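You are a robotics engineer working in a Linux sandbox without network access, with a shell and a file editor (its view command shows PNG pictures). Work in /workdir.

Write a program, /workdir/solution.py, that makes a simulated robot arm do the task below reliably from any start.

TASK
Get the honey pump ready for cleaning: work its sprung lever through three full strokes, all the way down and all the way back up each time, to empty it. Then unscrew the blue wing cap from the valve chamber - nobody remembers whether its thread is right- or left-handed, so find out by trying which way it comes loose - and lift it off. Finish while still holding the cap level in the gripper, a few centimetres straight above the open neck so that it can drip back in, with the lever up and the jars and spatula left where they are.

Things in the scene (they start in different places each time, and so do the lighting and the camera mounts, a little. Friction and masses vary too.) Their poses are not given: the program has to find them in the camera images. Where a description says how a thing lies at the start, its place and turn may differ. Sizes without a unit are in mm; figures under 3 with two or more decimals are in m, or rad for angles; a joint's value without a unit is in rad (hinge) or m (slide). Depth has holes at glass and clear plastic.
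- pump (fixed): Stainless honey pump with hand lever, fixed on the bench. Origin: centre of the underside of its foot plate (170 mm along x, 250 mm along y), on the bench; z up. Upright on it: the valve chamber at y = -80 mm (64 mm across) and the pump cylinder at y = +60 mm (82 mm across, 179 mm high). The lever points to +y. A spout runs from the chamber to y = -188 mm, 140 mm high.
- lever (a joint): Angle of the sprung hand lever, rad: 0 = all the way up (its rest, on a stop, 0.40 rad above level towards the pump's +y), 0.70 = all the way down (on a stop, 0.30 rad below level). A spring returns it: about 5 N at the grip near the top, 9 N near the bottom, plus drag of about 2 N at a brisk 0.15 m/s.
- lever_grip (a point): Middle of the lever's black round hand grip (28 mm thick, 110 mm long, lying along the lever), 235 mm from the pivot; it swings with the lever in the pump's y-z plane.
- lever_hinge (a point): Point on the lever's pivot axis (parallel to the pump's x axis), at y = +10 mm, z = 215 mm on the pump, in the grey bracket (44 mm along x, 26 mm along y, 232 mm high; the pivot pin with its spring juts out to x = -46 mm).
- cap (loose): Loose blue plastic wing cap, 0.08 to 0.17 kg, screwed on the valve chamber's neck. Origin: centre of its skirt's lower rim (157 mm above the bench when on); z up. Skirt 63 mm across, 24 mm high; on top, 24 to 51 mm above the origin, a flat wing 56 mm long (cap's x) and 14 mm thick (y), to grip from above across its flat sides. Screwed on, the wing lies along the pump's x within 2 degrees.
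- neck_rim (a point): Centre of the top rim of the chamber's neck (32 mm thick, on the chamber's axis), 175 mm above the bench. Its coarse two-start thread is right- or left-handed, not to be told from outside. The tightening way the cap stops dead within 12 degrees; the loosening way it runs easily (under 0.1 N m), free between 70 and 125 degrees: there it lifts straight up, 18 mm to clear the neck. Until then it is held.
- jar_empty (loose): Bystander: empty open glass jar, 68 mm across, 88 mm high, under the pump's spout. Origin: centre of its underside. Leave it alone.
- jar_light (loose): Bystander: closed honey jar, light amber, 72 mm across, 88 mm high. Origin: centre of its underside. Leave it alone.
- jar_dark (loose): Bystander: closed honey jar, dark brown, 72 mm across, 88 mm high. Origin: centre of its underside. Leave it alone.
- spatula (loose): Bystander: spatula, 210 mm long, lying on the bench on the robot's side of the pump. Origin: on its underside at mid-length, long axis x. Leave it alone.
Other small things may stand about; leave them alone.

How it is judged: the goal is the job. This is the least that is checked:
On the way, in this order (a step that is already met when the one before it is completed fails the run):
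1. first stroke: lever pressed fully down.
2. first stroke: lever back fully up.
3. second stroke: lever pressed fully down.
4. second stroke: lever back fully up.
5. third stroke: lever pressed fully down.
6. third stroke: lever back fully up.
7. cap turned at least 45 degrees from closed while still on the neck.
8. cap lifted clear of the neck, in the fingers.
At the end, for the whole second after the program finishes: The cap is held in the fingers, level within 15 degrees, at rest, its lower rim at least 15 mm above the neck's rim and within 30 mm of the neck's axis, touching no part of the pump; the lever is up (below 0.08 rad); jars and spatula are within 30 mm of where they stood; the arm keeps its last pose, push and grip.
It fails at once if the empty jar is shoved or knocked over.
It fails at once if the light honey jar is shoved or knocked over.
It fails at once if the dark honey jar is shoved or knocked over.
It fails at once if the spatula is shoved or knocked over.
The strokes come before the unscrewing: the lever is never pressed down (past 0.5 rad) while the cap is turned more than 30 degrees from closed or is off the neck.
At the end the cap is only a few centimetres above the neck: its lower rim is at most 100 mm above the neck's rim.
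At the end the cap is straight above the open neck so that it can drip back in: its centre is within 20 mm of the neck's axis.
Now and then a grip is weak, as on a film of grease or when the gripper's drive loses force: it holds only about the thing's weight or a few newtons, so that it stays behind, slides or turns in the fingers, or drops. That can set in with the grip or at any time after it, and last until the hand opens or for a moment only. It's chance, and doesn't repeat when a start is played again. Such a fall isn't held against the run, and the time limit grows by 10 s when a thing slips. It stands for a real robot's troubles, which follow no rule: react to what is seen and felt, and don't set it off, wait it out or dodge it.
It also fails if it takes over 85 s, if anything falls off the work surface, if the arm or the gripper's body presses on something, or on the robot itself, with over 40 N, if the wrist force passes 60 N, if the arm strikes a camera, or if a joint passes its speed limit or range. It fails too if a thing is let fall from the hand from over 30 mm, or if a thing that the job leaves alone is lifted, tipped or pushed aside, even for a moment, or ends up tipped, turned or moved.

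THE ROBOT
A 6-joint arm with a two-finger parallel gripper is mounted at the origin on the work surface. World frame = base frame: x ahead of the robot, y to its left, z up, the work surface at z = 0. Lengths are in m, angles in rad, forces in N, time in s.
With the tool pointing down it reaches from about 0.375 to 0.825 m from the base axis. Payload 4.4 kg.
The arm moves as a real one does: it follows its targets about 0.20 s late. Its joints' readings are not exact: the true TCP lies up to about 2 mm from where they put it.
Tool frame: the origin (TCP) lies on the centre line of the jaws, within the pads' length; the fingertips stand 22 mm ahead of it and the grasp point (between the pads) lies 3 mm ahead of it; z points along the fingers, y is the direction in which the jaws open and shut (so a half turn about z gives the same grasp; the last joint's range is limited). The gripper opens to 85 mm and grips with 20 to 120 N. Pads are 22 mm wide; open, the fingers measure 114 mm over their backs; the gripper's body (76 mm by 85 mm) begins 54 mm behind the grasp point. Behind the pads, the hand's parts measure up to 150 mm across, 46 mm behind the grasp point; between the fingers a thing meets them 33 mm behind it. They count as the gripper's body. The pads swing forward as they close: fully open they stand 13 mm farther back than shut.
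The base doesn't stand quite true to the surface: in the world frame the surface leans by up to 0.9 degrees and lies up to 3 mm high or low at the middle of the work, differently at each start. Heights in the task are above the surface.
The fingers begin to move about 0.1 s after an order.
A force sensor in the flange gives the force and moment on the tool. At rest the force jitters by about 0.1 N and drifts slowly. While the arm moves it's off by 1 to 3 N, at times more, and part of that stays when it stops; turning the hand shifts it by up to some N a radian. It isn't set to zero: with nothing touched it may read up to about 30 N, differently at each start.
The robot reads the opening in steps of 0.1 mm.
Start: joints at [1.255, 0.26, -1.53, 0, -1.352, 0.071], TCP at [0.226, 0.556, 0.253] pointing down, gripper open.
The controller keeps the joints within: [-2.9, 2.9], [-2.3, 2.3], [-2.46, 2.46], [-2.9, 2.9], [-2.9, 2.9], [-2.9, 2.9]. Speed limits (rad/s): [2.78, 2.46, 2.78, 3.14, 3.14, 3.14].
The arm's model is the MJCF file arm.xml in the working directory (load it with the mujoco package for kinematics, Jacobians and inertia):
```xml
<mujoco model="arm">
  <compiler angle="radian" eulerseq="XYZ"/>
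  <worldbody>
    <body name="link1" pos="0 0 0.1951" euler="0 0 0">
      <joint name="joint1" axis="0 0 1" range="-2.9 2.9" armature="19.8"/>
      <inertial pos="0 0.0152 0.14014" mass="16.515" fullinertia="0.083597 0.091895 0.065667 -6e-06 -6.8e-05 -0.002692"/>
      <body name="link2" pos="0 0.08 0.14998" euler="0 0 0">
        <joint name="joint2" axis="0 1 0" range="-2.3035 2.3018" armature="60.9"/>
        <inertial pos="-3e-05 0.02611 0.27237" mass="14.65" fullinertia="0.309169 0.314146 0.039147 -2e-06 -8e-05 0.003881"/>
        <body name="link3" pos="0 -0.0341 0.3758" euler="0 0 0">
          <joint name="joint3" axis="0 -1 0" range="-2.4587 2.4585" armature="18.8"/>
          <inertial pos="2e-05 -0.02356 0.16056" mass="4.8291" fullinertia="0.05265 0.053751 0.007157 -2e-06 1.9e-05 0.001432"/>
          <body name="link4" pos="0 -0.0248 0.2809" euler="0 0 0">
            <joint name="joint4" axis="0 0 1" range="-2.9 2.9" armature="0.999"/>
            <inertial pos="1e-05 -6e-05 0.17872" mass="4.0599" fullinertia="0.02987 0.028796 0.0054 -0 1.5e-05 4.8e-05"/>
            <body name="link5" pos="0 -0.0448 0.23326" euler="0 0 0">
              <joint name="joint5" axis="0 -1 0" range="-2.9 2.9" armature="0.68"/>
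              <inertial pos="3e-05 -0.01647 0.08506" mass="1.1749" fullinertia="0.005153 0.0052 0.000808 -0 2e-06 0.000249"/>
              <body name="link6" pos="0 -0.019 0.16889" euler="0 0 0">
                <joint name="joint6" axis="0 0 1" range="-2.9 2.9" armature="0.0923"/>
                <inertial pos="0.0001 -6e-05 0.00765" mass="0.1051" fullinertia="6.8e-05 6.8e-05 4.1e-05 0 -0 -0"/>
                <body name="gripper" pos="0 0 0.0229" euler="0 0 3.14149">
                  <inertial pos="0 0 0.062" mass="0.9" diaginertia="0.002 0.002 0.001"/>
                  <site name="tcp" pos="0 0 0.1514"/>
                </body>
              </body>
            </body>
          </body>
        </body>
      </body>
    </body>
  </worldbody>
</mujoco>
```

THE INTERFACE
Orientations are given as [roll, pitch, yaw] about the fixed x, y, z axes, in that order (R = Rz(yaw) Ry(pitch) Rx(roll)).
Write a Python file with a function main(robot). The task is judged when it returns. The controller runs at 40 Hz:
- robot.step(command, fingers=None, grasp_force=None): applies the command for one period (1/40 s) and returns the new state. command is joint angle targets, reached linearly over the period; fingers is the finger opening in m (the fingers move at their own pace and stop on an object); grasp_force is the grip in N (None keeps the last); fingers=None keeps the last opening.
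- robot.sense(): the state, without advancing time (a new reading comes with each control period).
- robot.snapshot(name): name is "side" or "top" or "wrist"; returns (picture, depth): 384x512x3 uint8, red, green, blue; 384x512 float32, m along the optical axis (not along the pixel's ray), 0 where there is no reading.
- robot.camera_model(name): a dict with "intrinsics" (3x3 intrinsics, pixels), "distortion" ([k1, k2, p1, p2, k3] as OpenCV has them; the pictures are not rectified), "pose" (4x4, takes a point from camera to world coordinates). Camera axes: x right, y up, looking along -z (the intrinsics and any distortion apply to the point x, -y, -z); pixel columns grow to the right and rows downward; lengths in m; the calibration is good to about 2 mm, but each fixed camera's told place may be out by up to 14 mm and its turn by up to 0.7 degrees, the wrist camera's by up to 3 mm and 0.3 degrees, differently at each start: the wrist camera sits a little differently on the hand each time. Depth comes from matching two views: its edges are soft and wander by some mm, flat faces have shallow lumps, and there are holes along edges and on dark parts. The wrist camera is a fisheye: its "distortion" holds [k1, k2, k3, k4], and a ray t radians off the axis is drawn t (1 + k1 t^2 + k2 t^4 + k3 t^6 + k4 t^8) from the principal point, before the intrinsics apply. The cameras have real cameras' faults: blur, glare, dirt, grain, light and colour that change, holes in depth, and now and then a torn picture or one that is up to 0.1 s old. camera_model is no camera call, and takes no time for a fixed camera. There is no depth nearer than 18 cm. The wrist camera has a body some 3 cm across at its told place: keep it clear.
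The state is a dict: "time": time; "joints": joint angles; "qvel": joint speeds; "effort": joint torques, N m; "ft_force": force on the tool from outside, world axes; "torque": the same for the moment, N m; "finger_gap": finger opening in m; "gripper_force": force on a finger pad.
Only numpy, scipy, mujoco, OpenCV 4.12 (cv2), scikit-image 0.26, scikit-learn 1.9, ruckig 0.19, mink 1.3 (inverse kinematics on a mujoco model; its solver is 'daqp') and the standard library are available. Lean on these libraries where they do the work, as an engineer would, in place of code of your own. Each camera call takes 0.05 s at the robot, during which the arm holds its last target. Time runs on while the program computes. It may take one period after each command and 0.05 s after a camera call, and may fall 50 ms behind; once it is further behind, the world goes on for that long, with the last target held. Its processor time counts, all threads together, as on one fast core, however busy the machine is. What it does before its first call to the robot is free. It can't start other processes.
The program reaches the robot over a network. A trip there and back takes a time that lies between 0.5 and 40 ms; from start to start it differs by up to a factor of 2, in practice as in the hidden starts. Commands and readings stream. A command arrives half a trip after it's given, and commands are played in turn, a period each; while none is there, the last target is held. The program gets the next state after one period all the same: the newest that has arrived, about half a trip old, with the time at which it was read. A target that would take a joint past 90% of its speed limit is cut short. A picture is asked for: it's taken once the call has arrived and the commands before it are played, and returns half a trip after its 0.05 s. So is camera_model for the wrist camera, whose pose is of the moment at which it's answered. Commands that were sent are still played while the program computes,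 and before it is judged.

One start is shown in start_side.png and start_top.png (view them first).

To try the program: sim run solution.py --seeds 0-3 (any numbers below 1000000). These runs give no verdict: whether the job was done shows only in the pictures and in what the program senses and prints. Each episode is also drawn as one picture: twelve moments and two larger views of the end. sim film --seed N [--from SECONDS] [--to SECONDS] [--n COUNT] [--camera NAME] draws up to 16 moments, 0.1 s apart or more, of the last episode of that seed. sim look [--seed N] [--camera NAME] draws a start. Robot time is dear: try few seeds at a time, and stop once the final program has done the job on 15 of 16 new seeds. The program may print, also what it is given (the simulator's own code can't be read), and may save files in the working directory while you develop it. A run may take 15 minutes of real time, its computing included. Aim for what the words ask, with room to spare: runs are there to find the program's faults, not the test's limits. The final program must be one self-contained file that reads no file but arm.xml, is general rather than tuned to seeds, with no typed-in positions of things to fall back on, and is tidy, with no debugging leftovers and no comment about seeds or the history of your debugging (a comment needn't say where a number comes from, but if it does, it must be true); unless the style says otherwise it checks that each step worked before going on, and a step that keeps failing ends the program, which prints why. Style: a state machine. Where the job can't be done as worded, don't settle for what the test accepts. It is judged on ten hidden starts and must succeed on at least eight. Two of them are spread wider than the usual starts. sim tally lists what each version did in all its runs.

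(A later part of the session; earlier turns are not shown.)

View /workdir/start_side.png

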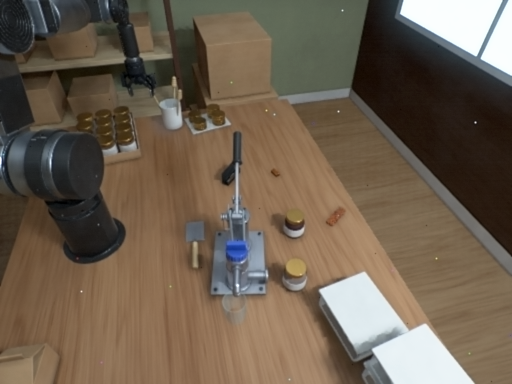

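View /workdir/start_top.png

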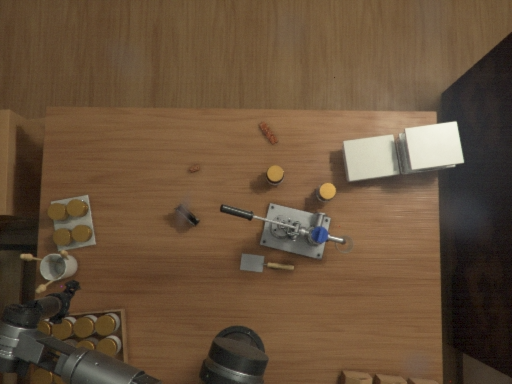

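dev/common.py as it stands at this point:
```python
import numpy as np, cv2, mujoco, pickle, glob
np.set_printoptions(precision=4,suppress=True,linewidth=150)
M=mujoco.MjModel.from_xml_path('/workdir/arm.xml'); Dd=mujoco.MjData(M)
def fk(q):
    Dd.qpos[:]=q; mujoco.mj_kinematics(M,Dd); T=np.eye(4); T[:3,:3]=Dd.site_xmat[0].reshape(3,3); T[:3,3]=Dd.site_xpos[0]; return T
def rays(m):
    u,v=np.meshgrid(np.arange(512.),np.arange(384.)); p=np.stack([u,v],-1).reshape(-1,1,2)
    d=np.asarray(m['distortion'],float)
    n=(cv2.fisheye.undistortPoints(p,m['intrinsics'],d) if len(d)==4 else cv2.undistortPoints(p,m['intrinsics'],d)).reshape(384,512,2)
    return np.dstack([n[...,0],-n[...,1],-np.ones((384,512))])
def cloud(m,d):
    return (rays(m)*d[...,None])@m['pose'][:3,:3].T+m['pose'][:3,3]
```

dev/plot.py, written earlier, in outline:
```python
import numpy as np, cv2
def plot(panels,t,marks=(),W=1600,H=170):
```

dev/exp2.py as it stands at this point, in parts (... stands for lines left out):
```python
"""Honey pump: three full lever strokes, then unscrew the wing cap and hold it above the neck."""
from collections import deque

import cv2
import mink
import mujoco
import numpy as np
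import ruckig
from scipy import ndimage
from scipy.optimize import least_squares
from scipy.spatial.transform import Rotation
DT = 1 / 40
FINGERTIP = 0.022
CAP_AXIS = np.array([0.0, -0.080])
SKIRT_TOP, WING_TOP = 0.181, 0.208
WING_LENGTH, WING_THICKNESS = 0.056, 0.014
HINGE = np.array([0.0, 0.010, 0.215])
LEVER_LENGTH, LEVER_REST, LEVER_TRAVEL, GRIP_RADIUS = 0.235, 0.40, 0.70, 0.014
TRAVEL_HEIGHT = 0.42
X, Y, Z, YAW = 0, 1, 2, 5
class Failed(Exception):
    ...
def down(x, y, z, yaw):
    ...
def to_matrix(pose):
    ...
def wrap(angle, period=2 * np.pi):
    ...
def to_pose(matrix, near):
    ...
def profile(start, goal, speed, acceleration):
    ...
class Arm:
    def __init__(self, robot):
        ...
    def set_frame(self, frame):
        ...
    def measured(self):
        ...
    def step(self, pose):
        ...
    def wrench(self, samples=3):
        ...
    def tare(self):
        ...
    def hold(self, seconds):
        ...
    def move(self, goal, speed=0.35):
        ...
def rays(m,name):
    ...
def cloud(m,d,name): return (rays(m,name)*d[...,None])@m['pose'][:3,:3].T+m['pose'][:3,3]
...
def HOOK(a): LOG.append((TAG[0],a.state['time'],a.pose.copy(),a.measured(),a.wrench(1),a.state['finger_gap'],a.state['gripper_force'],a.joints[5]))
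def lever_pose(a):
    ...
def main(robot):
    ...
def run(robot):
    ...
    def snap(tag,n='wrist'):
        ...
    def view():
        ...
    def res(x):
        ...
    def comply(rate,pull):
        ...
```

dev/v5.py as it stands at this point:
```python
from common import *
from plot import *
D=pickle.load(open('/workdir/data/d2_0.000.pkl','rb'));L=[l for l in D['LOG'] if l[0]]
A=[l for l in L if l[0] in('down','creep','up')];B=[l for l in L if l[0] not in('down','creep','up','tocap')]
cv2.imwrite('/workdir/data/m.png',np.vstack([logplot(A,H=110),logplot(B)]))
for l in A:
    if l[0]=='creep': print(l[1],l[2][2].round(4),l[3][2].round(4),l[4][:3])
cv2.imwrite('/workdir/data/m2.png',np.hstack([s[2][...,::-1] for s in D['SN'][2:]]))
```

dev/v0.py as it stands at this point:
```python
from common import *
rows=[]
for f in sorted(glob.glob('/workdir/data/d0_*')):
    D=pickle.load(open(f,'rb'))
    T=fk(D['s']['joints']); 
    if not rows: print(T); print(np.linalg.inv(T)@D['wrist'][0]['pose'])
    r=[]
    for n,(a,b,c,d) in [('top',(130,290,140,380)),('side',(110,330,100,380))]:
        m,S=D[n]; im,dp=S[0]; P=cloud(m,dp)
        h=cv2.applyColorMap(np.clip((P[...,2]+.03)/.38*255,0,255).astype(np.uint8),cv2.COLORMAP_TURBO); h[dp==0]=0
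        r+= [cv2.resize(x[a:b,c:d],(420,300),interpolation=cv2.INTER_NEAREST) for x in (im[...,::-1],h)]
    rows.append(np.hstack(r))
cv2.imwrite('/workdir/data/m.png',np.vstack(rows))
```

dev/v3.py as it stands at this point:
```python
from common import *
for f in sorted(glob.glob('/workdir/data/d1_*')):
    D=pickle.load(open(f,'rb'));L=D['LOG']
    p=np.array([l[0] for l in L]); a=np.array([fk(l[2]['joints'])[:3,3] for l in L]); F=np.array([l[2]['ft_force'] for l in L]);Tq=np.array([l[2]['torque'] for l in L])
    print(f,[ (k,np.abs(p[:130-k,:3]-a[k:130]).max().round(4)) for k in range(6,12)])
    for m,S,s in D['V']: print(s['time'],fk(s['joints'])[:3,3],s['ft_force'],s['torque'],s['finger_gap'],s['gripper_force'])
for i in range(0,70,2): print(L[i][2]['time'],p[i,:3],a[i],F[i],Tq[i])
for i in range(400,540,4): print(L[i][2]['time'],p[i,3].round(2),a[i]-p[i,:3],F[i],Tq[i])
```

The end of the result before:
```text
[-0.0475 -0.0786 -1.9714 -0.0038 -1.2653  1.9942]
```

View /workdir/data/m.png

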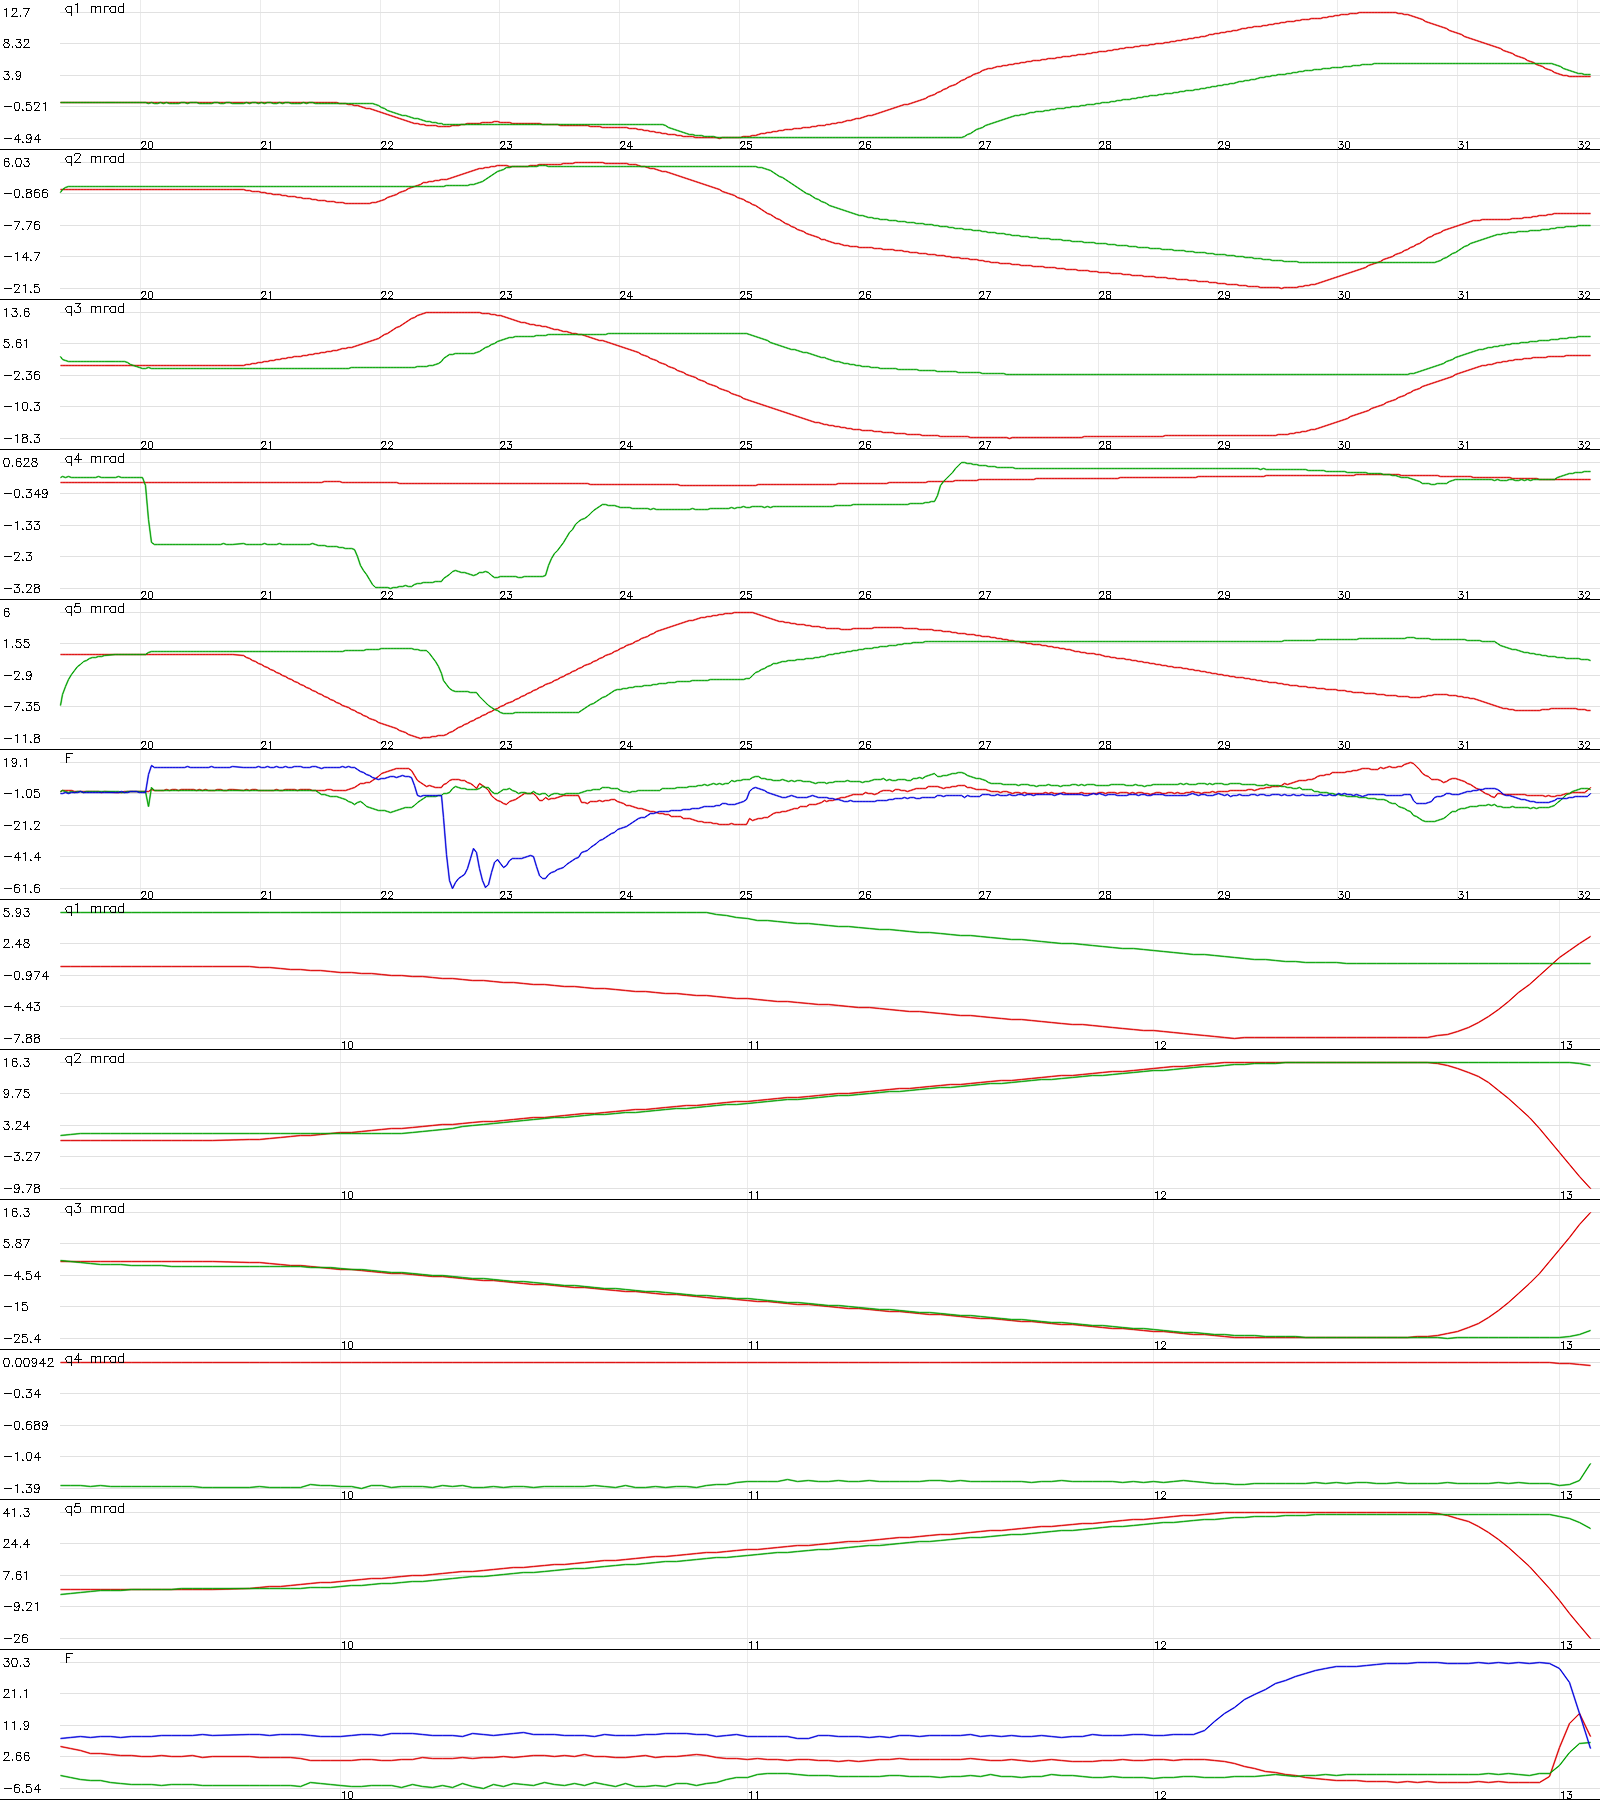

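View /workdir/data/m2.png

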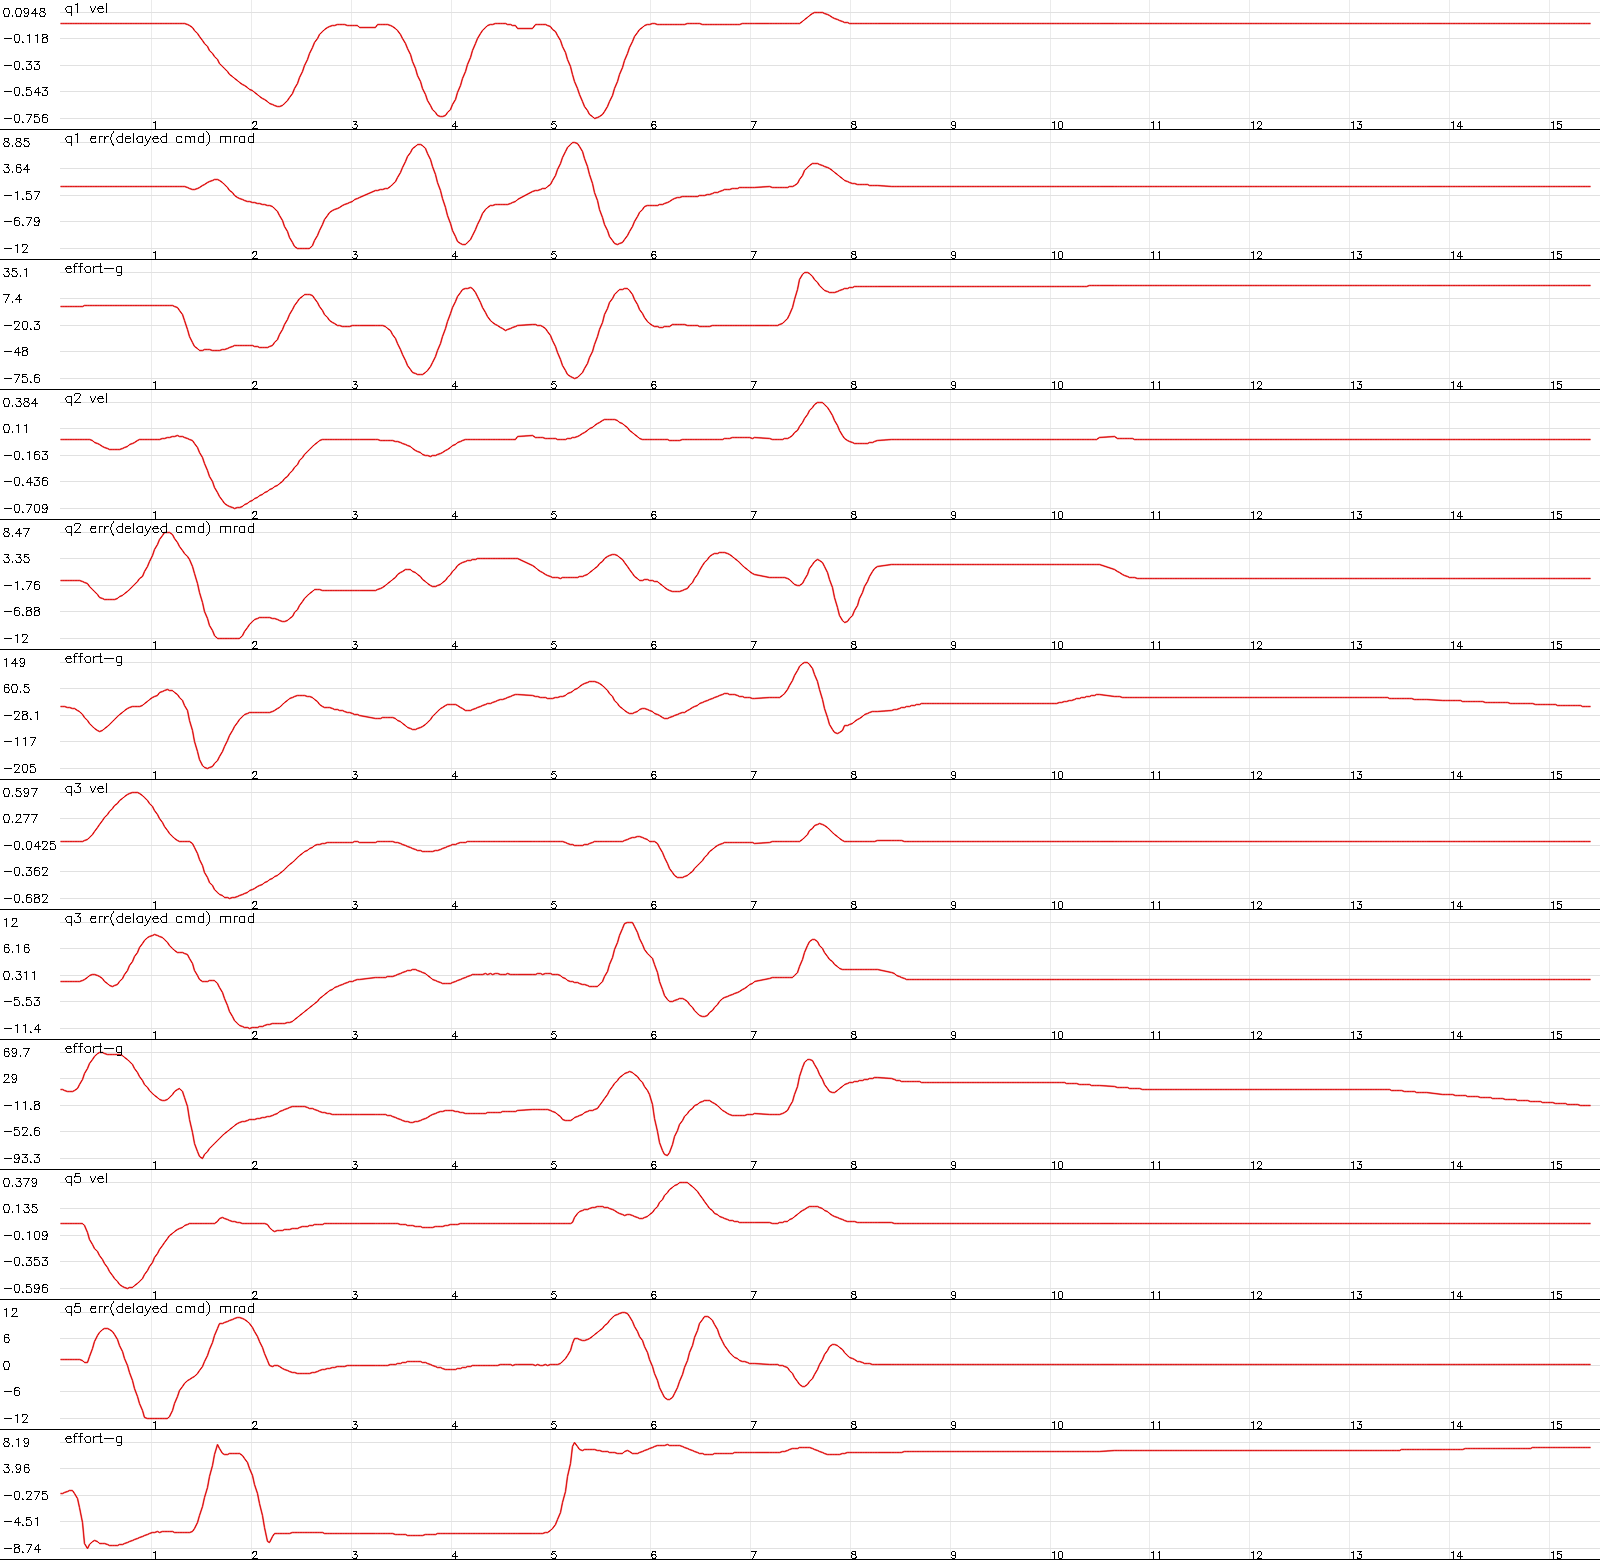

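```bash
cd /workdir; cat > solution.py <<'E'
"""Honey pump: three full lever strokes, then unscrew the wing cap and hold it above the neck.

The fixed cameras find the pump roughly and the wrist camera finds it exactly; from then on all
poses are in the pump's frame. A pose is [x, y, z, roll, pitch, yaw], in m and rad.
"""
from collections import Counter, deque, namedtuple

import cv2
import mink
import mujoco
import numpy as np
import ruckig
from scipy import ndimage
from scipy.optimize import least_squares
from scipy.spatial.transform import Rotation

DT = 1 / 40
Z, YAW = 2, 5

# The pump, in its own frame.
CAP_AXIS = np.array([0.0, -0.080])
NECK_RIM = 0.175
CAP_HEIGHT, WING_HEIGHT, WING_LENGTH, WING_THICKNESS = 0.051, 0.027, 0.056, 0.014
WING_TOP = 0.157 + CAP_HEIGHT
HINGE = np.array([0.0, 0.010, 0.215])
LEVER_LENGTH, LEVER_REST, LEVER_TRAVEL, GRIP_RADIUS = 0.235, 0.40, 0.70, 0.014

# The hand.
FINGERTIP, FINGER_THICKNESS = 0.022, 0.007
WRIST_RANGE = 2.8

# How the job is done.
STROKES = 3
TRAVEL_HEIGHT = 0.42                     # TCP height that clears the raised lever
LOOK_DISTANCE = 0.22                     # wrist camera to the thing it measures
LEVER_CLEAR = -0.09                      # lever angle at which the fingertips are off the grip
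GRIP_FORCE, GRIP_OPENING = 30.0, 0.044
STOP_TORQUE = 0.3                        # the loosening way needs under 0.1 N m
PROBE_TURN = np.radians(24)              # the tightening way stops within 12 degrees
FREE_TURNS = np.radians([96, 108, 84, 120])  # where to try lifting, within the free 70 to 125
DRIP_GAP = 0.035                         # cap's rim above the neck's rim at the end
MAX_FAILURES = 4

Wing = namedtuple("Wing", "centre yaw")
Hold = namedtuple("Hold", "width front")


class StepFailed(Exception):
    """A step's check failed; the machine may go on from the state `retry`."""

    def __init__(self, reason, retry=None):
        super().__init__(reason)
        self.retry = retry


# ---------------------------------------------------------------- geometry

def wrap(angle, period=2 * np.pi):
    return (angle + period / 2) % period - period / 2


def down(x, y, z, yaw):
    """Pose with the tool pointing straight down."""
    return np.array([x, y, z, np.pi, 0.0, yaw])


def changed(pose, index, value):
    pose = pose.copy()
    pose[index] = value
    return pose


def to_matrix(pose):
    matrix = np.eye(4)
    matrix[:3, :3] = Rotation.from_euler("xyz", pose[3:]).as_matrix()
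    matrix[:3, 3] = pose[:3]
    return matrix


def to_pose(matrix, near):
    """Pose of a matrix, its angles unwrapped to lie next to those of the pose `near`."""
    angles = Rotation.from_matrix(matrix[:3, :3]).as_euler("xyz")
    return np.r_[matrix[:3, 3], near[3:] + wrap(angles - near[3:])]


def transform(matrix, points):
    return points @ matrix[:3, :3].T + matrix[:3, 3]


def unit(vector):
    return vector / np.linalg.norm(vector)


def about_z(angle):
    return Rotation.from_euler("z", angle).as_matrix()


def profile(start, goal, speed, acceleration):
    """Samples, one a period, of a straight jerk-limited move."""
    request = ruckig.InputParameter(len(start))
    request.current_position, request.target_position = list(start), list(goal)
    request.max_velocity, request.max_acceleration = list(speed), list(acceleration)
    request.max_jerk = [6 * limit for limit in acceleration]
    request.synchronization = ruckig.Synchronization.Phase
    path = ruckig.Trajectory(len(start))
    ruckig.Ruckig(len(start)).calculate(request, path)
    for k in range(1, int(path.duration / DT) + 2):
        yield np.array(path.at_time(min(k * DT, path.duration))[0])


def lever_pose(angle):
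    """Pose at which the shut fingertips touch the top of the grip with the lever at `angle`."""
    slope = LEVER_REST - angle
    along = np.array([0, np.cos(slope), np.sin(slope)])
    normal = np.array([0, -np.sin(slope), np.cos(slope)])
    tip = HINGE + LEVER_LENGTH * along + (GRIP_RADIUS + FINGER_THICKNESS * abs(along[Z])) * normal
    return down(tip[0], tip[1], tip[Z] + FINGERTIP, 0.0)


# ---------------------------------------------------------------- arm

class Arm:
    """Cartesian moves and wrist force readings in a chosen frame."""

    def __init__(self, robot):
        self.robot = robot
        model = mujoco.MjModel.from_xml_path("arm.xml")
        self.kinematics = mink.Configuration(model)
        self.task = mink.FrameTask("tcp", "site", position_cost=1.0, orientation_cost=0.3)
        self.limits = [mink.ConfigurationLimit(model, min_distance_from_limits=0.03)]
        self.frame = np.eye(4)
        self.state = robot.sense()
        self.joints = np.array(self.state["joints"])
        self.pose = to_pose(self.tool(), down(0, 0, 0, 0))
        self.fingers = None
        self.readings = deque(maxlen=8)
        self.zero = np.zeros(6)

    def set_frame(self, frame):
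        self.pose = to_pose(np.linalg.inv(frame) @ self.frame @ to_matrix(self.pose), self.pose)
        self.frame = frame

    def tool(self):
        """Matrix of the tool in the world, from the joints' readings."""
        self.kinematics.update(np.array(self.state["joints"]))
        return self.kinematics.get_transform_frame_to_world("tcp", "site").as_matrix()

    def measured(self):
        return to_pose(np.linalg.inv(self.frame) @ self.tool(), self.pose)

    def wrist_at(self, yaw):
        """Angle of the last joint if the hand, pointing down, were turned to `yaw` where it is."""
        return self.joints[5] - (yaw - self.pose[YAW])

    def step(self, pose):
        self.task.set_target(mink.SE3.from_matrix(self.frame @ to_matrix(pose)))
        self.kinematics.update(self.joints)
        for _ in range(2):
            change = mink.solve_ik(self.kinematics, [self.task], 1.0, "daqp", 1e-6, limits=self.limits)
            self.kinematics.integrate_inplace(change, 1.0)
        if np.linalg.norm(self.task.compute_error(self.kinematics)) > 0.01:
            raise StepFailed(f"the arm cannot reach {np.round(pose, 3)}")
        self.pose, self.joints = np.array(pose), self.kinematics.q.copy()
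        self.state = self.robot.step(self.joints, self.fingers, GRIP_FORCE)
        axes = self.frame[:3, :3]
        self.readings.append(np.r_[self.state["ft_force"] @ axes, self.state["torque"] @ axes])

    def wrench(self, samples=2):
        """Force and moment on the tool since the last tare."""
        return np.mean(list(self.readings)[-samples:], axis=0) - self.zero

    def tare(self):
        self.zero = self.zero + self.wrench(6)

    def hold(self, seconds):
        for _ in range(round(seconds / DT)):
            self.step(self.pose)

    def follow(self, poses, until=None):
        """Step through poses. Returns False if `until` cut the move short."""
        for pose in poses:
            self.step(pose)
            if until and until():
                return False
        return True

    def move(self, goal, speed=0.35, turn_speed=1.8, until=None):
        limits = [speed] * 3 + [1, 1, turn_speed], [min(1, 5 * speed)] * 3 + [3, 3, 5]
        return self.follow(profile(self.pose, goal, *limits), until)


# ---------------------------------------------------------------- vision

class Camera:
    def __init__(self, robot, name):
        self.robot, self.name = robot, name
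        model = robot.camera_model(name)
        pixels = np.dstack(np.meshgrid(np.arange(512.0), np.arange(384.0))).reshape(-1, 1, 2)
        undistort = cv2.fisheye.undistortPoints if name == "wrist" else cv2.undistortPoints
        flat = undistort(pixels, np.array(model["intrinsics"]), np.array(model["distortion"]))
        flat = flat.reshape(384, 512, 2)
        self.rays = np.dstack([flat[..., 0], -flat[..., 1], -np.ones((384, 512))])

    def pose(self):
        return np.array(self.robot.camera_model(self.name)["pose"])

    def look(self, frame):
        """The picture and each pixel's point in `frame` (NaN where there is no depth)."""
        pose = np.linalg.inv(frame) @ self.pose()
        picture, depth = self.robot.snapshot(self.name)
        return picture, transform(pose, self.rays * np.where(depth > 0, depth, np.nan)[..., None])


def largest_blob(mask):
    labels, count = ndimage.label(mask)
    return labels == 1 + np.bincount(labels.ravel())[1:].argmax() if count else mask


def blueness(picture):
    red, green, blue = cv2.split(cv2.GaussianBlur(picture.astype(np.float32), (0, 0), 1.0))
    return (blue - (red + green) / 2) / (blue + 20)


def near(points, centre, radius):
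    return np.linalg.norm(points[..., :2] - centre[:2], axis=-1) < radius


def find_pump(picture, points):
    """Rough (cap position, pump yaw) from a fixed camera, or None."""
    blue = blueness(picture) * (abs(points[..., Z] - (WING_TOP - CAP_HEIGHT / 2)) < 0.07)
    peak = cv2.blur(blue, (7, 7)).max()
    cap = largest_blob(blue > 0.65 * peak)
    if peak < 0.12 or cap.sum() < 30:
        return None
    centre = np.median(points[cap], axis=0)

    # The lever is the bearing from the cap with most points on its sloping line.
    offsets = points[near(points, centre, 0.37) & ~near(points, centre, 0.2)] - centre
    from_hinge = np.hypot(*offsets[:, :2].T) - (HINGE[1] - CAP_AXIS[1])
    lever_top = HINGE[Z] + GRIP_RADIUS + from_hinge * np.tan(LEVER_REST) - (WING_TOP - WING_HEIGHT)
    offsets = offsets[abs(offsets[:, Z] - lever_top) < 0.03]
    bearings = np.arctan2(-offsets[:, 0], offsets[:, 1])
    candidates = np.radians(np.arange(-90, 91))
    agree = abs(bearings - candidates[:, None]) < np.radians(3)
    best = agree[agree.sum(axis=1).argmax()]
    return (centre, np.median(bearings[best])) if best.sum() >= 20 else None


def find_bench(points):
    """(normal, point) of the bench's plane in a wrist view, or None."""
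    points = points[::4, ::4][abs(points[::4, ::4, Z]) < 0.03]
    if len(points) < 500:
        return None
    centre = points.mean(axis=0)
    terms = np.c_[points[:, :2] - centre[:2], np.ones(len(points))]
    fit = least_squares(lambda plane: terms @ plane - points[:, Z], [0, 0, np.median(points[:, Z])],
                        jac=lambda plane: terms.copy(), loss="cauchy", f_scale=0.001, max_nfev=12).x
    return unit(np.r_[-fit[:2], 1]), np.r_[centre[:2], fit[2]]


def find_grip(points, guess, yaw):
    """A point on the axis of the raised lever's grip, by fitting a cylinder, or None."""
    points = points[near(points, guess, 0.07) & (abs(points[..., Z] - guess[Z]) < 0.05)][::4]
    if len(points) < 100:
        return None
    middle = points.mean(axis=0)

    def axis_point(x):
        return middle + about_z(x[2]) @ [x[0], 0, x[1]]

    def off_surface(x):
        direction = about_z(x[2]) @ [0, np.cos(LEVER_REST), np.sin(LEVER_REST)]
        return np.linalg.norm(np.cross(points - axis_point(x), direction), axis=1) - GRIP_RADIUS

    fit = least_squares(off_surface, [0, -GRIP_RADIUS, yaw], loss="cauchy", f_scale=0.001, max_nfev=20)
    return axis_point(fit.x) if np.median(abs(fit.fun)) < 0.002 else None


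def find_wing(points, guess):
    """Centre and yaw of the top face of the cap's wing near `guess`, or None."""
    around = near(points, guess, 0.06) & (abs(points[..., Z] - guess[Z]) < 0.045)
    if around.sum() < 500:
        return None
    skirt_top = np.median(points[around, Z])
    top = largest_blob(cv2.morphologyEx(
        (around & (abs(points[..., Z] - skirt_top - WING_HEIGHT) < 0.005)).astype(np.uint8),
        cv2.MORPH_CLOSE, np.ones((3, 3))) > 0)
    face = points[top & around]
    if len(face) < 300:
        return None
    face = face[abs(face[:, Z] - np.median(face[:, Z])) < 0.003]
    middle = face.mean(axis=0)
    axes = np.linalg.eigh(np.cov(face[:, :2].T))[1]
    low, high = np.percentile((face - middle)[:, :2] @ axes, [1, 99], axis=0)
    if np.any(abs(high - low - [WING_THICKNESS, WING_LENGTH]) > [0.005, 0.008]):
        return None
    centre = np.r_[middle[:2] + axes @ (low + high) / 2, np.median(face[:, Z])]
    return Wing(centre, np.arctan2(axes[1, 1], axes[0, 1]))


def find_held_cap(picture, plane_points):
    """Outline of the cap in the hand, drawn on the plane of its skirt's top, or None."""
    around = near(plane_points, np.zeros(2), 0.05)
    blue = blueness(picture) * around
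    level = np.percentile(blue[around], 90)
    cap = cv2.morphologyEx((blue > 0.5 * level).astype(np.uint8), cv2.MORPH_OPEN, np.ones((3, 3))) > 0
    if level < 0.08 or cap.sum() < 500:
        return None
    x, y = plane_points[cap, :2].T
    return Hold(np.ptp(np.percentile(y, [0.3, 99.7])), np.percentile(x, 99.7))


# ---------------------------------------------------------------- the job

class Job:
    """State machine: each state does one step, checks it and returns the next state."""

    def __init__(self, robot):
        self.arm = Arm(robot)
        self.fixed_cameras = [Camera(robot, "top"), Camera(robot, "side")]
        self.camera = Camera(robot, "wrist")
        self.mount = np.linalg.inv(self.arm.tool()) @ self.camera.pose()
        self.mount_error = np.zeros(3)
        rays = self.camera.rays @ self.mount[:3, :3].T
        self.skirt_distance = WING_HEIGHT - self.mount[Z, 3]
        self.skirt_plane = self.mount[:3, 3] + rays * self.skirt_distance / rays[..., Z:]

        self.rough = None
        self.strokes = 0
        self.lever_stop = LEVER_TRAVEL - 0.02
        self.wing = Wing(np.r_[CAP_AXIS, WING_TOP], 0.0)
        self.way = 0                     # loosening direction about z, 0 until it is known
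        self.turn = 0.0                  # cap's angle from closed
        self.closed_yaw = 0.0            # hand's yaw with the cap closed, for the present grip
        self.free_turns = deque(FREE_TURNS)
        self.seat = self.gap = self.first_hold = None

    def run(self):
        state, failures = self.locate, Counter()
        while state:
            try:
                state = state()
            except StepFailed as failure:
                name = state.__name__
                failures[name] += 1
                if failure.retry is None or failures[name] >= MAX_FAILURES:
                    print(f"Giving up in {name}: {failure}")
                    return
                print(f"{self.arm.state['time']:.1f} s, {name}: {failure}; trying again")
                state = failure.retry
        print(f"Done at {self.arm.state['time']:.1f} s: {self.strokes} strokes, "
              f"{'right' if self.way > 0 else 'left'}-handed thread, cap held above the neck")

    # ---- finding the pump

    def look_at(self, target, yaw, finder):
        """Bring the wrist camera straight above `target`; returns what `finder` sees, or None."""
        pose = down(0, 0, 0, yaw)
        pose[:3] = target + [0, 0, LOOK_DISTANCE] - transform(to_matrix(pose), self.mount[:3, 3])
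        self.arm.move(pose)
        self.arm.hold(0.5)
        for _ in range(3):
            found = finder(self.camera.look(self.arm.frame)[1])
            if found is not None:
                return found
            self.arm.hold(0.1)
        return None

    def locate(self):
        for camera in self.fixed_cameras:
            self.rough = find_pump(*camera.look(np.eye(4)))
            if self.rough:
                return self.survey
        self.arm.hold(0.3)
        raise StepFailed("the fixed cameras do not show the pump", self.locate)

    def survey(self):
        """Measure the pump's frame from the lever's grip, the cap's wing and the bench."""
        arm = self.arm
        cap, yaw = self.rough
        reach = HINGE[1] - CAP_AXIS[1] + LEVER_LENGTH * np.cos(LEVER_REST)
        grip_guess = np.r_[cap[:2], HINGE[Z] + LEVER_LENGTH * np.sin(LEVER_REST)] + about_z(yaw) @ [0, reach, 0]
        cap_guess = np.r_[cap[:2], WING_TOP]

        def wing_and_bench(points):
            wing, bench = find_wing(points, cap_guess), find_bench(points)
            return (wing.centre, bench[0]) if wing and bench else None

        def seen(found, what):
            if found is None:
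                self.fixed_cameras.reverse()
                raise StepFailed(f"the wrist camera does not show the {what}", self.withdraw)
            return found

        arm.move(changed(arm.pose, Z, TRAVEL_HEIGHT))
        grip = seen(self.look_at(grip_guess + [0, 0, 0.015], yaw,
                                 lambda points: find_grip(points, grip_guess, yaw)), "lever's grip")
        arm.move(down(*(cap_guess - about_z(yaw) @ [0, 0.03, 0])[:2], TRAVEL_HEIGHT - 0.03, yaw + np.pi / 2))
        # Two views half a turn apart cancel the camera mount's error, and measure it.
        first, second = (seen(self.look_at(cap_guess, yaw + side * np.pi / 2, wing_and_bench), "cap")
                         for side in (1, -1))
        wing, up = (first[0] + second[0]) / 2, unit(first[1] + second[1])
        self.mount_error = about_z(-yaw - np.pi / 2) @ (first[0] - wing)
        grip = grip - about_z(yaw) @ self.mount_error
        if np.linalg.norm(self.mount_error) > 0.008 or abs(np.hypot(*(grip - wing)[:2]) - reach) > 0.03:
            raise StepFailed("the views of the pump disagree", self.withdraw)

        across = unit(np.cross(grip - wing, up))
        frame = np.eye(4)
        frame[:3, :3] = np.c_[across, np.cross(up, across), up]
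        frame[:3, 3] = wing - frame[:3, :3] @ self.wing.centre
        arm.set_frame(frame)
        return self.reach_lever

    def withdraw(self):
        """Lift the hand and swing it out of the fixed cameras' view of the pump."""
        arm = self.arm
        arm.move(changed(arm.pose, Z, TRAVEL_HEIGHT))
        arm.move(down(*(about_z(0.7) @ arm.pose[:3]), self.rough[1]))
        arm.hold(0.3)
        return self.locate

    # ---- the lever

    def swing(self, start, goal, speed, until=None):
        return self.arm.follow((lever_pose(a) for (a,) in profile([start], [goal], [speed], [2])), until)

    def lever_angle(self):
        """Lever angle that the commanded pose stands for."""
        angles = np.linspace(LEVER_CLEAR, LEVER_TRAVEL + 0.1, 30)
        return np.interp(-self.arm.pose[Z], [-lever_pose(a)[Z] for a in angles], angles)

    def reach_lever(self):
        arm = self.arm
        arm.fingers = 0.0
        arm.move(down(*CAP_AXIS + [0, 0.1], TRAVEL_HEIGHT - 0.03, 0.0))
        arm.move(lever_pose(LEVER_CLEAR) + [0, 0, 0.01, 0, 0, 0])
        arm.move(lever_pose(LEVER_CLEAR), speed=0.1)
        arm.hold(0.4)
        return self.press

    def press(self):
        """Push the lever down with the shut fingertips, creeping at the end until its stop is felt."""
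        arm = self.arm
        arm.tare()
        creep_from = self.lever_stop - 0.02
        if not self.swing(LEVER_CLEAR, creep_from, 0.5, until=lambda: arm.wrench()[Z] > 22):
            raise StepFailed("the lever is blocked on the way down", self.leave_lever)
        arm.hold(0.3)
        spring = arm.wrench(4)[Z]
        if spring < 3:
            raise StepFailed("the fingers are not on the lever", self.leave_lever)
        if self.swing(creep_from, LEVER_TRAVEL + 0.07, 0.025, until=lambda: arm.wrench()[Z] > spring + 4):
            raise StepFailed("the lever's lower stop was not felt", self.leave_lever)
        self.lever_stop = self.lever_angle() - 0.01
        return self.release

    def release(self):
        """Let the spring raise the lever; it must still push on the fingers just short of the top."""
        arm = self.arm
        almost_up = 0.05
        self.swing(self.lever_angle(), almost_up, 0.5)
        arm.hold(0.4)
        push = arm.wrench(4)[Z]
        self.swing(almost_up, LEVER_CLEAR, 0.3)
        arm.hold(0.45)
        if push - arm.wrench(4)[Z] < 1.5:
            raise StepFailed("the lever did not follow the fingers up", self.press)
        self.strokes += 1
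        return self.press if self.strokes < STROKES else self.reach_cap

    def leave_lever(self):
        self.swing(self.lever_angle(), LEVER_CLEAR, 0.3)
        self.arm.hold(0.5)
        return self.press

    # ---- the cap

    def reach_cap(self):
        arm = self.arm
        arm.fingers = GRIP_OPENING
        arm.move(down(*CAP_AXIS, arm.pose[Z], 0.0))
        return self.grip

    def grip_yaw(self):
        """Of the yaws that fit the wing, the one that keeps the last joint furthest from its limits."""
        to_go = self.way * FREE_TURNS.max() - self.turn
        yaws = wrap(self.wing.yaw, np.pi) + np.pi * np.arange(-1, 2)
        return min(yaws, key=lambda yaw: max(abs(self.arm.wrist_at(yaw)), abs(self.arm.wrist_at(yaw + to_go))))

    def see_hold(self):
        for _ in range(3):
            hold = find_held_cap(self.camera.robot.snapshot("wrist")[0], self.skirt_plane)
            if hold:
                return hold
        return None

    def grip_lost(self):
        state = self.arm.state
        return abs(state["finger_gap"] - self.gap) > 0.002 or state["gripper_force"] < 0.4 * GRIP_FORCE

    def slipped(self):
        """Whether the fingers or the wrist camera tell that the cap has moved in the hand."""
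        def moved(hold):
            return (hold is None or abs(hold.front - self.first_hold.front) > 0.004
                    or self.skirt_distance * (self.first_hold.width / hold.width - 1) > 0.005)
        return self.grip_lost() or all(moved(self.see_hold()) for _ in range(2))

    def grip(self):
        arm = self.arm
        seat = down(*self.wing.centre, self.grip_yaw())
        arm.move(changed(seat, Z, seat[Z] + 0.04))
        arm.hold(0.3)
        arm.tare()
        # Coming up to the seat from below takes up the joints' friction in the lifting direction.
        if not arm.move(changed(seat, Z, seat[Z] - 0.004), speed=0.04, until=lambda: arm.wrench()[Z] > 8):
            raise StepFailed("the fingers met something on the way down", self.look_again)
        arm.hold(0.25)
        arm.move(seat, speed=0.02)
        arm.hold(0.6)
        arm.tare()
        arm.fingers = 0.0
        arm.hold(0.8)
        self.seat, self.gap, self.first_hold = seat, arm.state["finger_gap"], self.see_hold()
        self.closed_yaw = seat[YAW] - self.turn
        if abs(self.gap - WING_THICKNESS) > 0.004 or self.grip_lost() or self.first_hold is None:
            raise StepFailed("no firm grip on the wing", self.look_again)
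        return self.unscrew if self.way else self.find_thread

    def twist(self, turn, speed):
        """Turn the cap to `turn` from closed. Returns False if it stops dead before."""
        arm = self.arm
        way = np.sign(turn - self.turn)

        def stopped():
            return -way * arm.wrench()[YAW] > STOP_TORQUE

        free = arm.move(changed(arm.pose, YAW, self.closed_yaw + turn), turn_speed=speed,
                        until=lambda: stopped() or self.grip_lost())
        self.turn = arm.pose[YAW] - self.closed_yaw
        if not free and not stopped():
            raise StepFailed("the grip gave way while turning", self.look_again)
        return free

    def find_thread(self):
        for way in (1, -1):
            if self.twist(way * PROBE_TURN, 0.2):
                self.way = way
                return self.unscrew
            self.twist(0.0, 0.4)
        raise StepFailed("the cap turns neither way", self.look_again)

    def unscrew(self):
        arm = self.arm
        turn = self.way * self.free_turns[0]
        if abs(arm.wrist_at(self.closed_yaw + turn)) > WRIST_RANGE:
            raise StepFailed("the wrist has no room for the turn", self.look_again)
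        if not self.twist(turn, 0.6):
            if abs(self.turn) < PROBE_TURN:
                self.way = 0
            raise StepFailed("the cap jammed", self.look_again)
        arm.hold(0.3)
        return self.lift

    def lift(self):
        """Raise the cap a little, on the neck still, to learn whether it is free and follows."""
        arm = self.arm
        arm.zero[Z] += min(arm.wrench(6)[Z], 0)
        free = arm.move(changed(arm.pose, Z, self.seat[Z] + 0.012), speed=0.012,
                        until=lambda: arm.wrench()[Z] < -12 or self.grip_lost())
        arm.hold(0.25)
        if not free and not self.grip_lost():
            self.free_turns.rotate(-1)
            raise StepFailed("the thread still holds the cap", self.put_back)
        if self.slipped():
            raise StepFailed("the cap stayed behind", self.put_back)
        return self.raise_cap

    def raise_cap(self):
        arm = self.arm
        arm.move(down(*CAP_AXIS, NECK_RIM + DRIP_GAP + CAP_HEIGHT, arm.pose[YAW]), speed=0.04,
                 until=lambda: self.grip_lost() or np.linalg.norm(arm.wrench()[:3]) > 30)
        arm.hold(0.4)
        if self.slipped():
            raise StepFailed("the cap slipped in the fingers", self.put_back)
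        if arm.measured()[Z] - CAP_HEIGHT < NECK_RIM + DRIP_GAP - 0.005:
            raise StepFailed("the cap caught on the neck", self.put_back)
        return None

    def put_back(self):
        """Lower the cap, if it is still in the fingers, until the neck carries it."""
        arm = self.arm
        if arm.state["finger_gap"] > WING_THICKNESS / 2:
            arm.move(changed(arm.pose, Z, self.seat[Z]), speed=0.03, until=lambda: arm.wrench()[Z] > 6)
            arm.hold(0.2)
        return self.look_again

    def look_again(self):
        """Let go, and measure how the cap now sits."""
        arm = self.arm
        arm.fingers = GRIP_OPENING
        arm.hold(0.5)
        arm.move(changed(arm.pose, Z, WING_TOP + 0.08), speed=0.15)
        guess, yaw = np.r_[CAP_AXIS, WING_TOP], arm.pose[YAW]
        wing = self.look_at(guess, yaw, lambda points: find_wing(points, guess))
        if wing is None:
            raise StepFailed("the cap is not on the neck", self.look_again)
        self.wing = Wing(wing.centre - about_z(yaw) @ self.mount_error, wing.yaw)
        self.turn += wrap(wing.yaw - self.turn, np.pi)
        return self.grip


def main(robot):
    Job(robot).run()
E
cat > dev/tail.py <<'E'


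# ---- development logging
import pickle, os
_LOG=[]; _SN=[]; _TAG=['']; _HOOK=[lambda job:None]
_step=Arm.step
def _logged(self,pose):
    _HOOK[0](_JOB[0]); _step(self,pose); s=self.state
    _LOG.append((_TAG[0],s['time'],self.pose.copy(),self.measured(),self.wrench(1),s['finger_gap'],s['gripper_force'],self.joints.copy(),s['joints'],s['effort']))
Arm.step=_logged
import functools
def _wrapstate(n):
    f=getattr(Job,n)
    @functools.wraps(f)
    def g(self): _TAG[0]=n; return f(self)
    setattr(Job,n,g)
import inspect
for _n,_f in list(vars(Job).items()):
    if callable(_f) and _n[0]!='_' and len(inspect.signature(_f).parameters)==1 and _n not in('run','lever_angle','grip_yaw','see_hold','grip_lost','slipped','slide'): _wrapstate(_n)
_JOB=[None]
class _R:
    def __init__(s,r): s.r=r; s.m={}
    def __getattr__(s,n): return getattr(s.r,n)
    def camera_model(s,n): s.m[n]=s.r.camera_model(n); return s.m[n]
    def snapshot(s,n):
        o=s.r.snapshot(n); _SN.append((_TAG[0],n,s.m.get(n),o[0],o[1],s.r.sense()['time'])); return o
def main(robot):
    np.set_printoptions(precision=4,suppress=True)
    job=_JOB[0]=Job(_R(robot))
    try: job.run()
    finally:
        name='%.3f_%.3f'%tuple(job.arm.frame[:2,3])
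        print('log',name,'yaw %.0f'%np.degrees(np.arctan2(job.arm.frame[1,0],job.arm.frame[0,0])),'mount',job.mount_error,'stop %.3f'%job.lever_stop)
        pk={}
        for l in _LOG:
            if l[0] not in('survey','reach_lever','locate'): pk[l[0]]=max(pk.get(l[0],0),round(float(np.linalg.norm(l[4][:3]))))
        print(pk)
        print([(s[0],[round(1e3*float(v),1) for v in (find_held_cap(s[3],job.skirt_plane) or [0,0])[:2]]) for s in _SN if s[1]=='wrist' and s[0] not in('survey','look_again')])
        pickle.dump(dict(LOG=_LOG,SN=_SN,frame=job.arm.frame,mount=job.mount),open(f'/workdir/data/r_{name}.pkl','wb'))
E
cat > dev/v7.py <<'E'
from common import *
from plot import *
import sys
out=[];ims=[]
for f in sys.argv[1:]:
    D=pickle.load(open(f'/workdir/data/r_{f}.pkl','rb')); L=D['LOG']; i=[l[0] for l in L].index('grip')
    out.append(logplot(L[i+50:],H=115))
    r=[s[3][90:350,130:400,::-1] for s in D['SN'] if s[1]=='wrist' and s[0]!='survey'][:7]; ims.append(np.hstack(r+[r[0]*0]*(7-len(r))))
cv2.imwrite('/workdir/data/m.png',np.vstack(out)); cv2.imwrite('/workdir/data/m2.png',np.vstack(ims))
E
cat > dev/off.py <<'E'
import sys; sys.path.insert(0,'/workdir')
from common import *
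import solution as S, time
for f in sorted(glob.glob('/workdir/data/d0_*')):
    D=pickle.load(open(f,'rb'))
    for n in ['top','side']:
        m,Sn=D[n]; im,dp=Sn[0]; P=cloud(m,np.where(dp>0,dp,np.nan)); t=time.time(); r=S.find_pump(im,P); print(n,r[0],np.degrees(r[1]),time.time()-t)
for f in sorted(glob.glob('/workdir/data/d1_*')):
    D=pickle.load(open(f,'rb'))
    for i,(m,Sn,s) in enumerate(D['V']):
        im,dp=Sn[0]; P=cloud(m,np.where(dp>0,dp,np.nan)); t=time.time()
        print(i,S.find_grip(P,D['gp'],D['yaw']) if i<2 else S.find_wing(P,np.r_[D['cap'][:2],.208]),S.find_bench(P)[0],round(time.time()-t,3))
E
python dev/off.py
```

```text
top [ 0.5172 -0.1691  0.189 ] -15.290829830186565 0.015668869018554688
side [ 0.5148 -0.1799  0.1875] -13.450696498749291 0.01497650146484375
top [ 0.4587 -0.1635  0.1962] 3.355271768424101 0.013953685760498047
side [ 0.4637 -0.1576  0.1694] 2.9928550141029144 0.014733552932739258
top [ 0.4404 -0.0481  0.1804] 14.811644389990102 0.015646696090698242
side [ 0.4555 -0.0849  0.1767] 81.18240399613832 0.016119956970214844
top [ 0.5318 -0.1027  0.1825] -17.35561126003252 0.014555692672729492
side [ 0.5165 -0.1153  0.181 ] -16.346019094353665 0.016635894775390625
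top [ 0.5434 -0.1128  0.1731] -15.534977166668835 0.013674020767211914
side [ 0.545  -0.1255  0.1818] -13.945042176523042 0.014899492263793945
top [ 0.6256 -0.1496  0.166 ] -7.641485613025245 0.014375925064086914
side [ 0.619  -0.1568  0.1854] -7.0179797059304905 0.013959407806396484
0 [0.3711 0.229  0.3113] [0.0139 0.0032 0.9999] 0.017
1 [0.3725 0.2211 0.3071] [0.0151 0.0033 0.9999] 0.015
2 Wing(centre=array([ 0.4519, -0.0673,  0.2107]), yaw=np.float64(-2.886741537955098)) [0.0162 0.0029 0.9999] 0.015
3 Wing(centre=array([ 0.4535, -0.0667,  0.2108]), yaw=np.float64(-2.8997163846088014)) [0.0164 0.0031 0.9999] 0.012
4 None [0.0152 0.0058 0.9999] 0.012
5 Wing(centre=array([ 0.4554, -0.0681,  0.2109]), yaw=np.float64(-2.8849791062574157)) [0.0134 0.001  0.9999] 0.012
6 Wing(centre=array([ 0.4555, -0.0681,  0.2109]), yaw=np.float64(-2.874258219953675)) [0.0132 0.0011 0.9999] 0.012
0 [0.5755 0.1224 0.3095] [-0.0009 -0.0052  1.    ] 0.014
1 [0.5739 0.1149 0.305 ] [ 0.     -0.0053  1.    ] 0.015
2 Wing(centre=array([ 0.5024, -0.1738,  0.207 ]), yaw=np.float64(2.917001535894698)) [ 0.0007 -0.0059  1.    ] 0.012
3 None [ 0.0009 -0.006   1.    ] 0.011
4 Wing(centre=array([ 0.5036, -0.1752,  0.2072]), yaw=np.float64(2.921906223311771)) [-0.0023 -0.0069  1.    ] 0.014
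5 Wing(centre=array([ 0.5039, -0.172 ,  0.2072]), yaw=np.float64(2.927868276358637)) [ 0.0013 -0.009   1.    ] 0.012
6 Wing(centre=array([ 0.5041, -0.1722,  0.2071]), yaw=np.float64(2.9172052303980087)) [ 0.0012 -0.0093  1.    ] 0.013
0 [0.6095 0.1854 0.315 ] [ 0.0011 -0.0097  1.    ] 0.017
1 [0.6069 0.1776 0.3117] [ 0.0015 -0.0099  0.9999] 0.015
2 Wing(centre=array([ 0.5233, -0.1065,  0.2137]), yaw=np.float64(2.8895878710144904)) [ 0.0022 -0.0103  0.9999] 0.012
3 None [ 0.0027 -0.0105  0.9999] 0.012
4 Wing(centre=array([ 0.5235, -0.107 ,  0.2138]), yaw=np.float64(2.887659767289036)) [ 0.0068 -0.0054  1.    ] 0.012
5 Wing(centre=array([ 0.5234, -0.1058,  0.2137]), yaw=np.float64(2.8856437216905633)) [-0.0029 -0.0058  1.    ] 0.012
6 Wing(centre=array([ 0.5236, -0.1059,  0.2137]), yaw=np.float64(2.8845284121778922)) [-0.0028 -0.006   1.    ] 0.011
```

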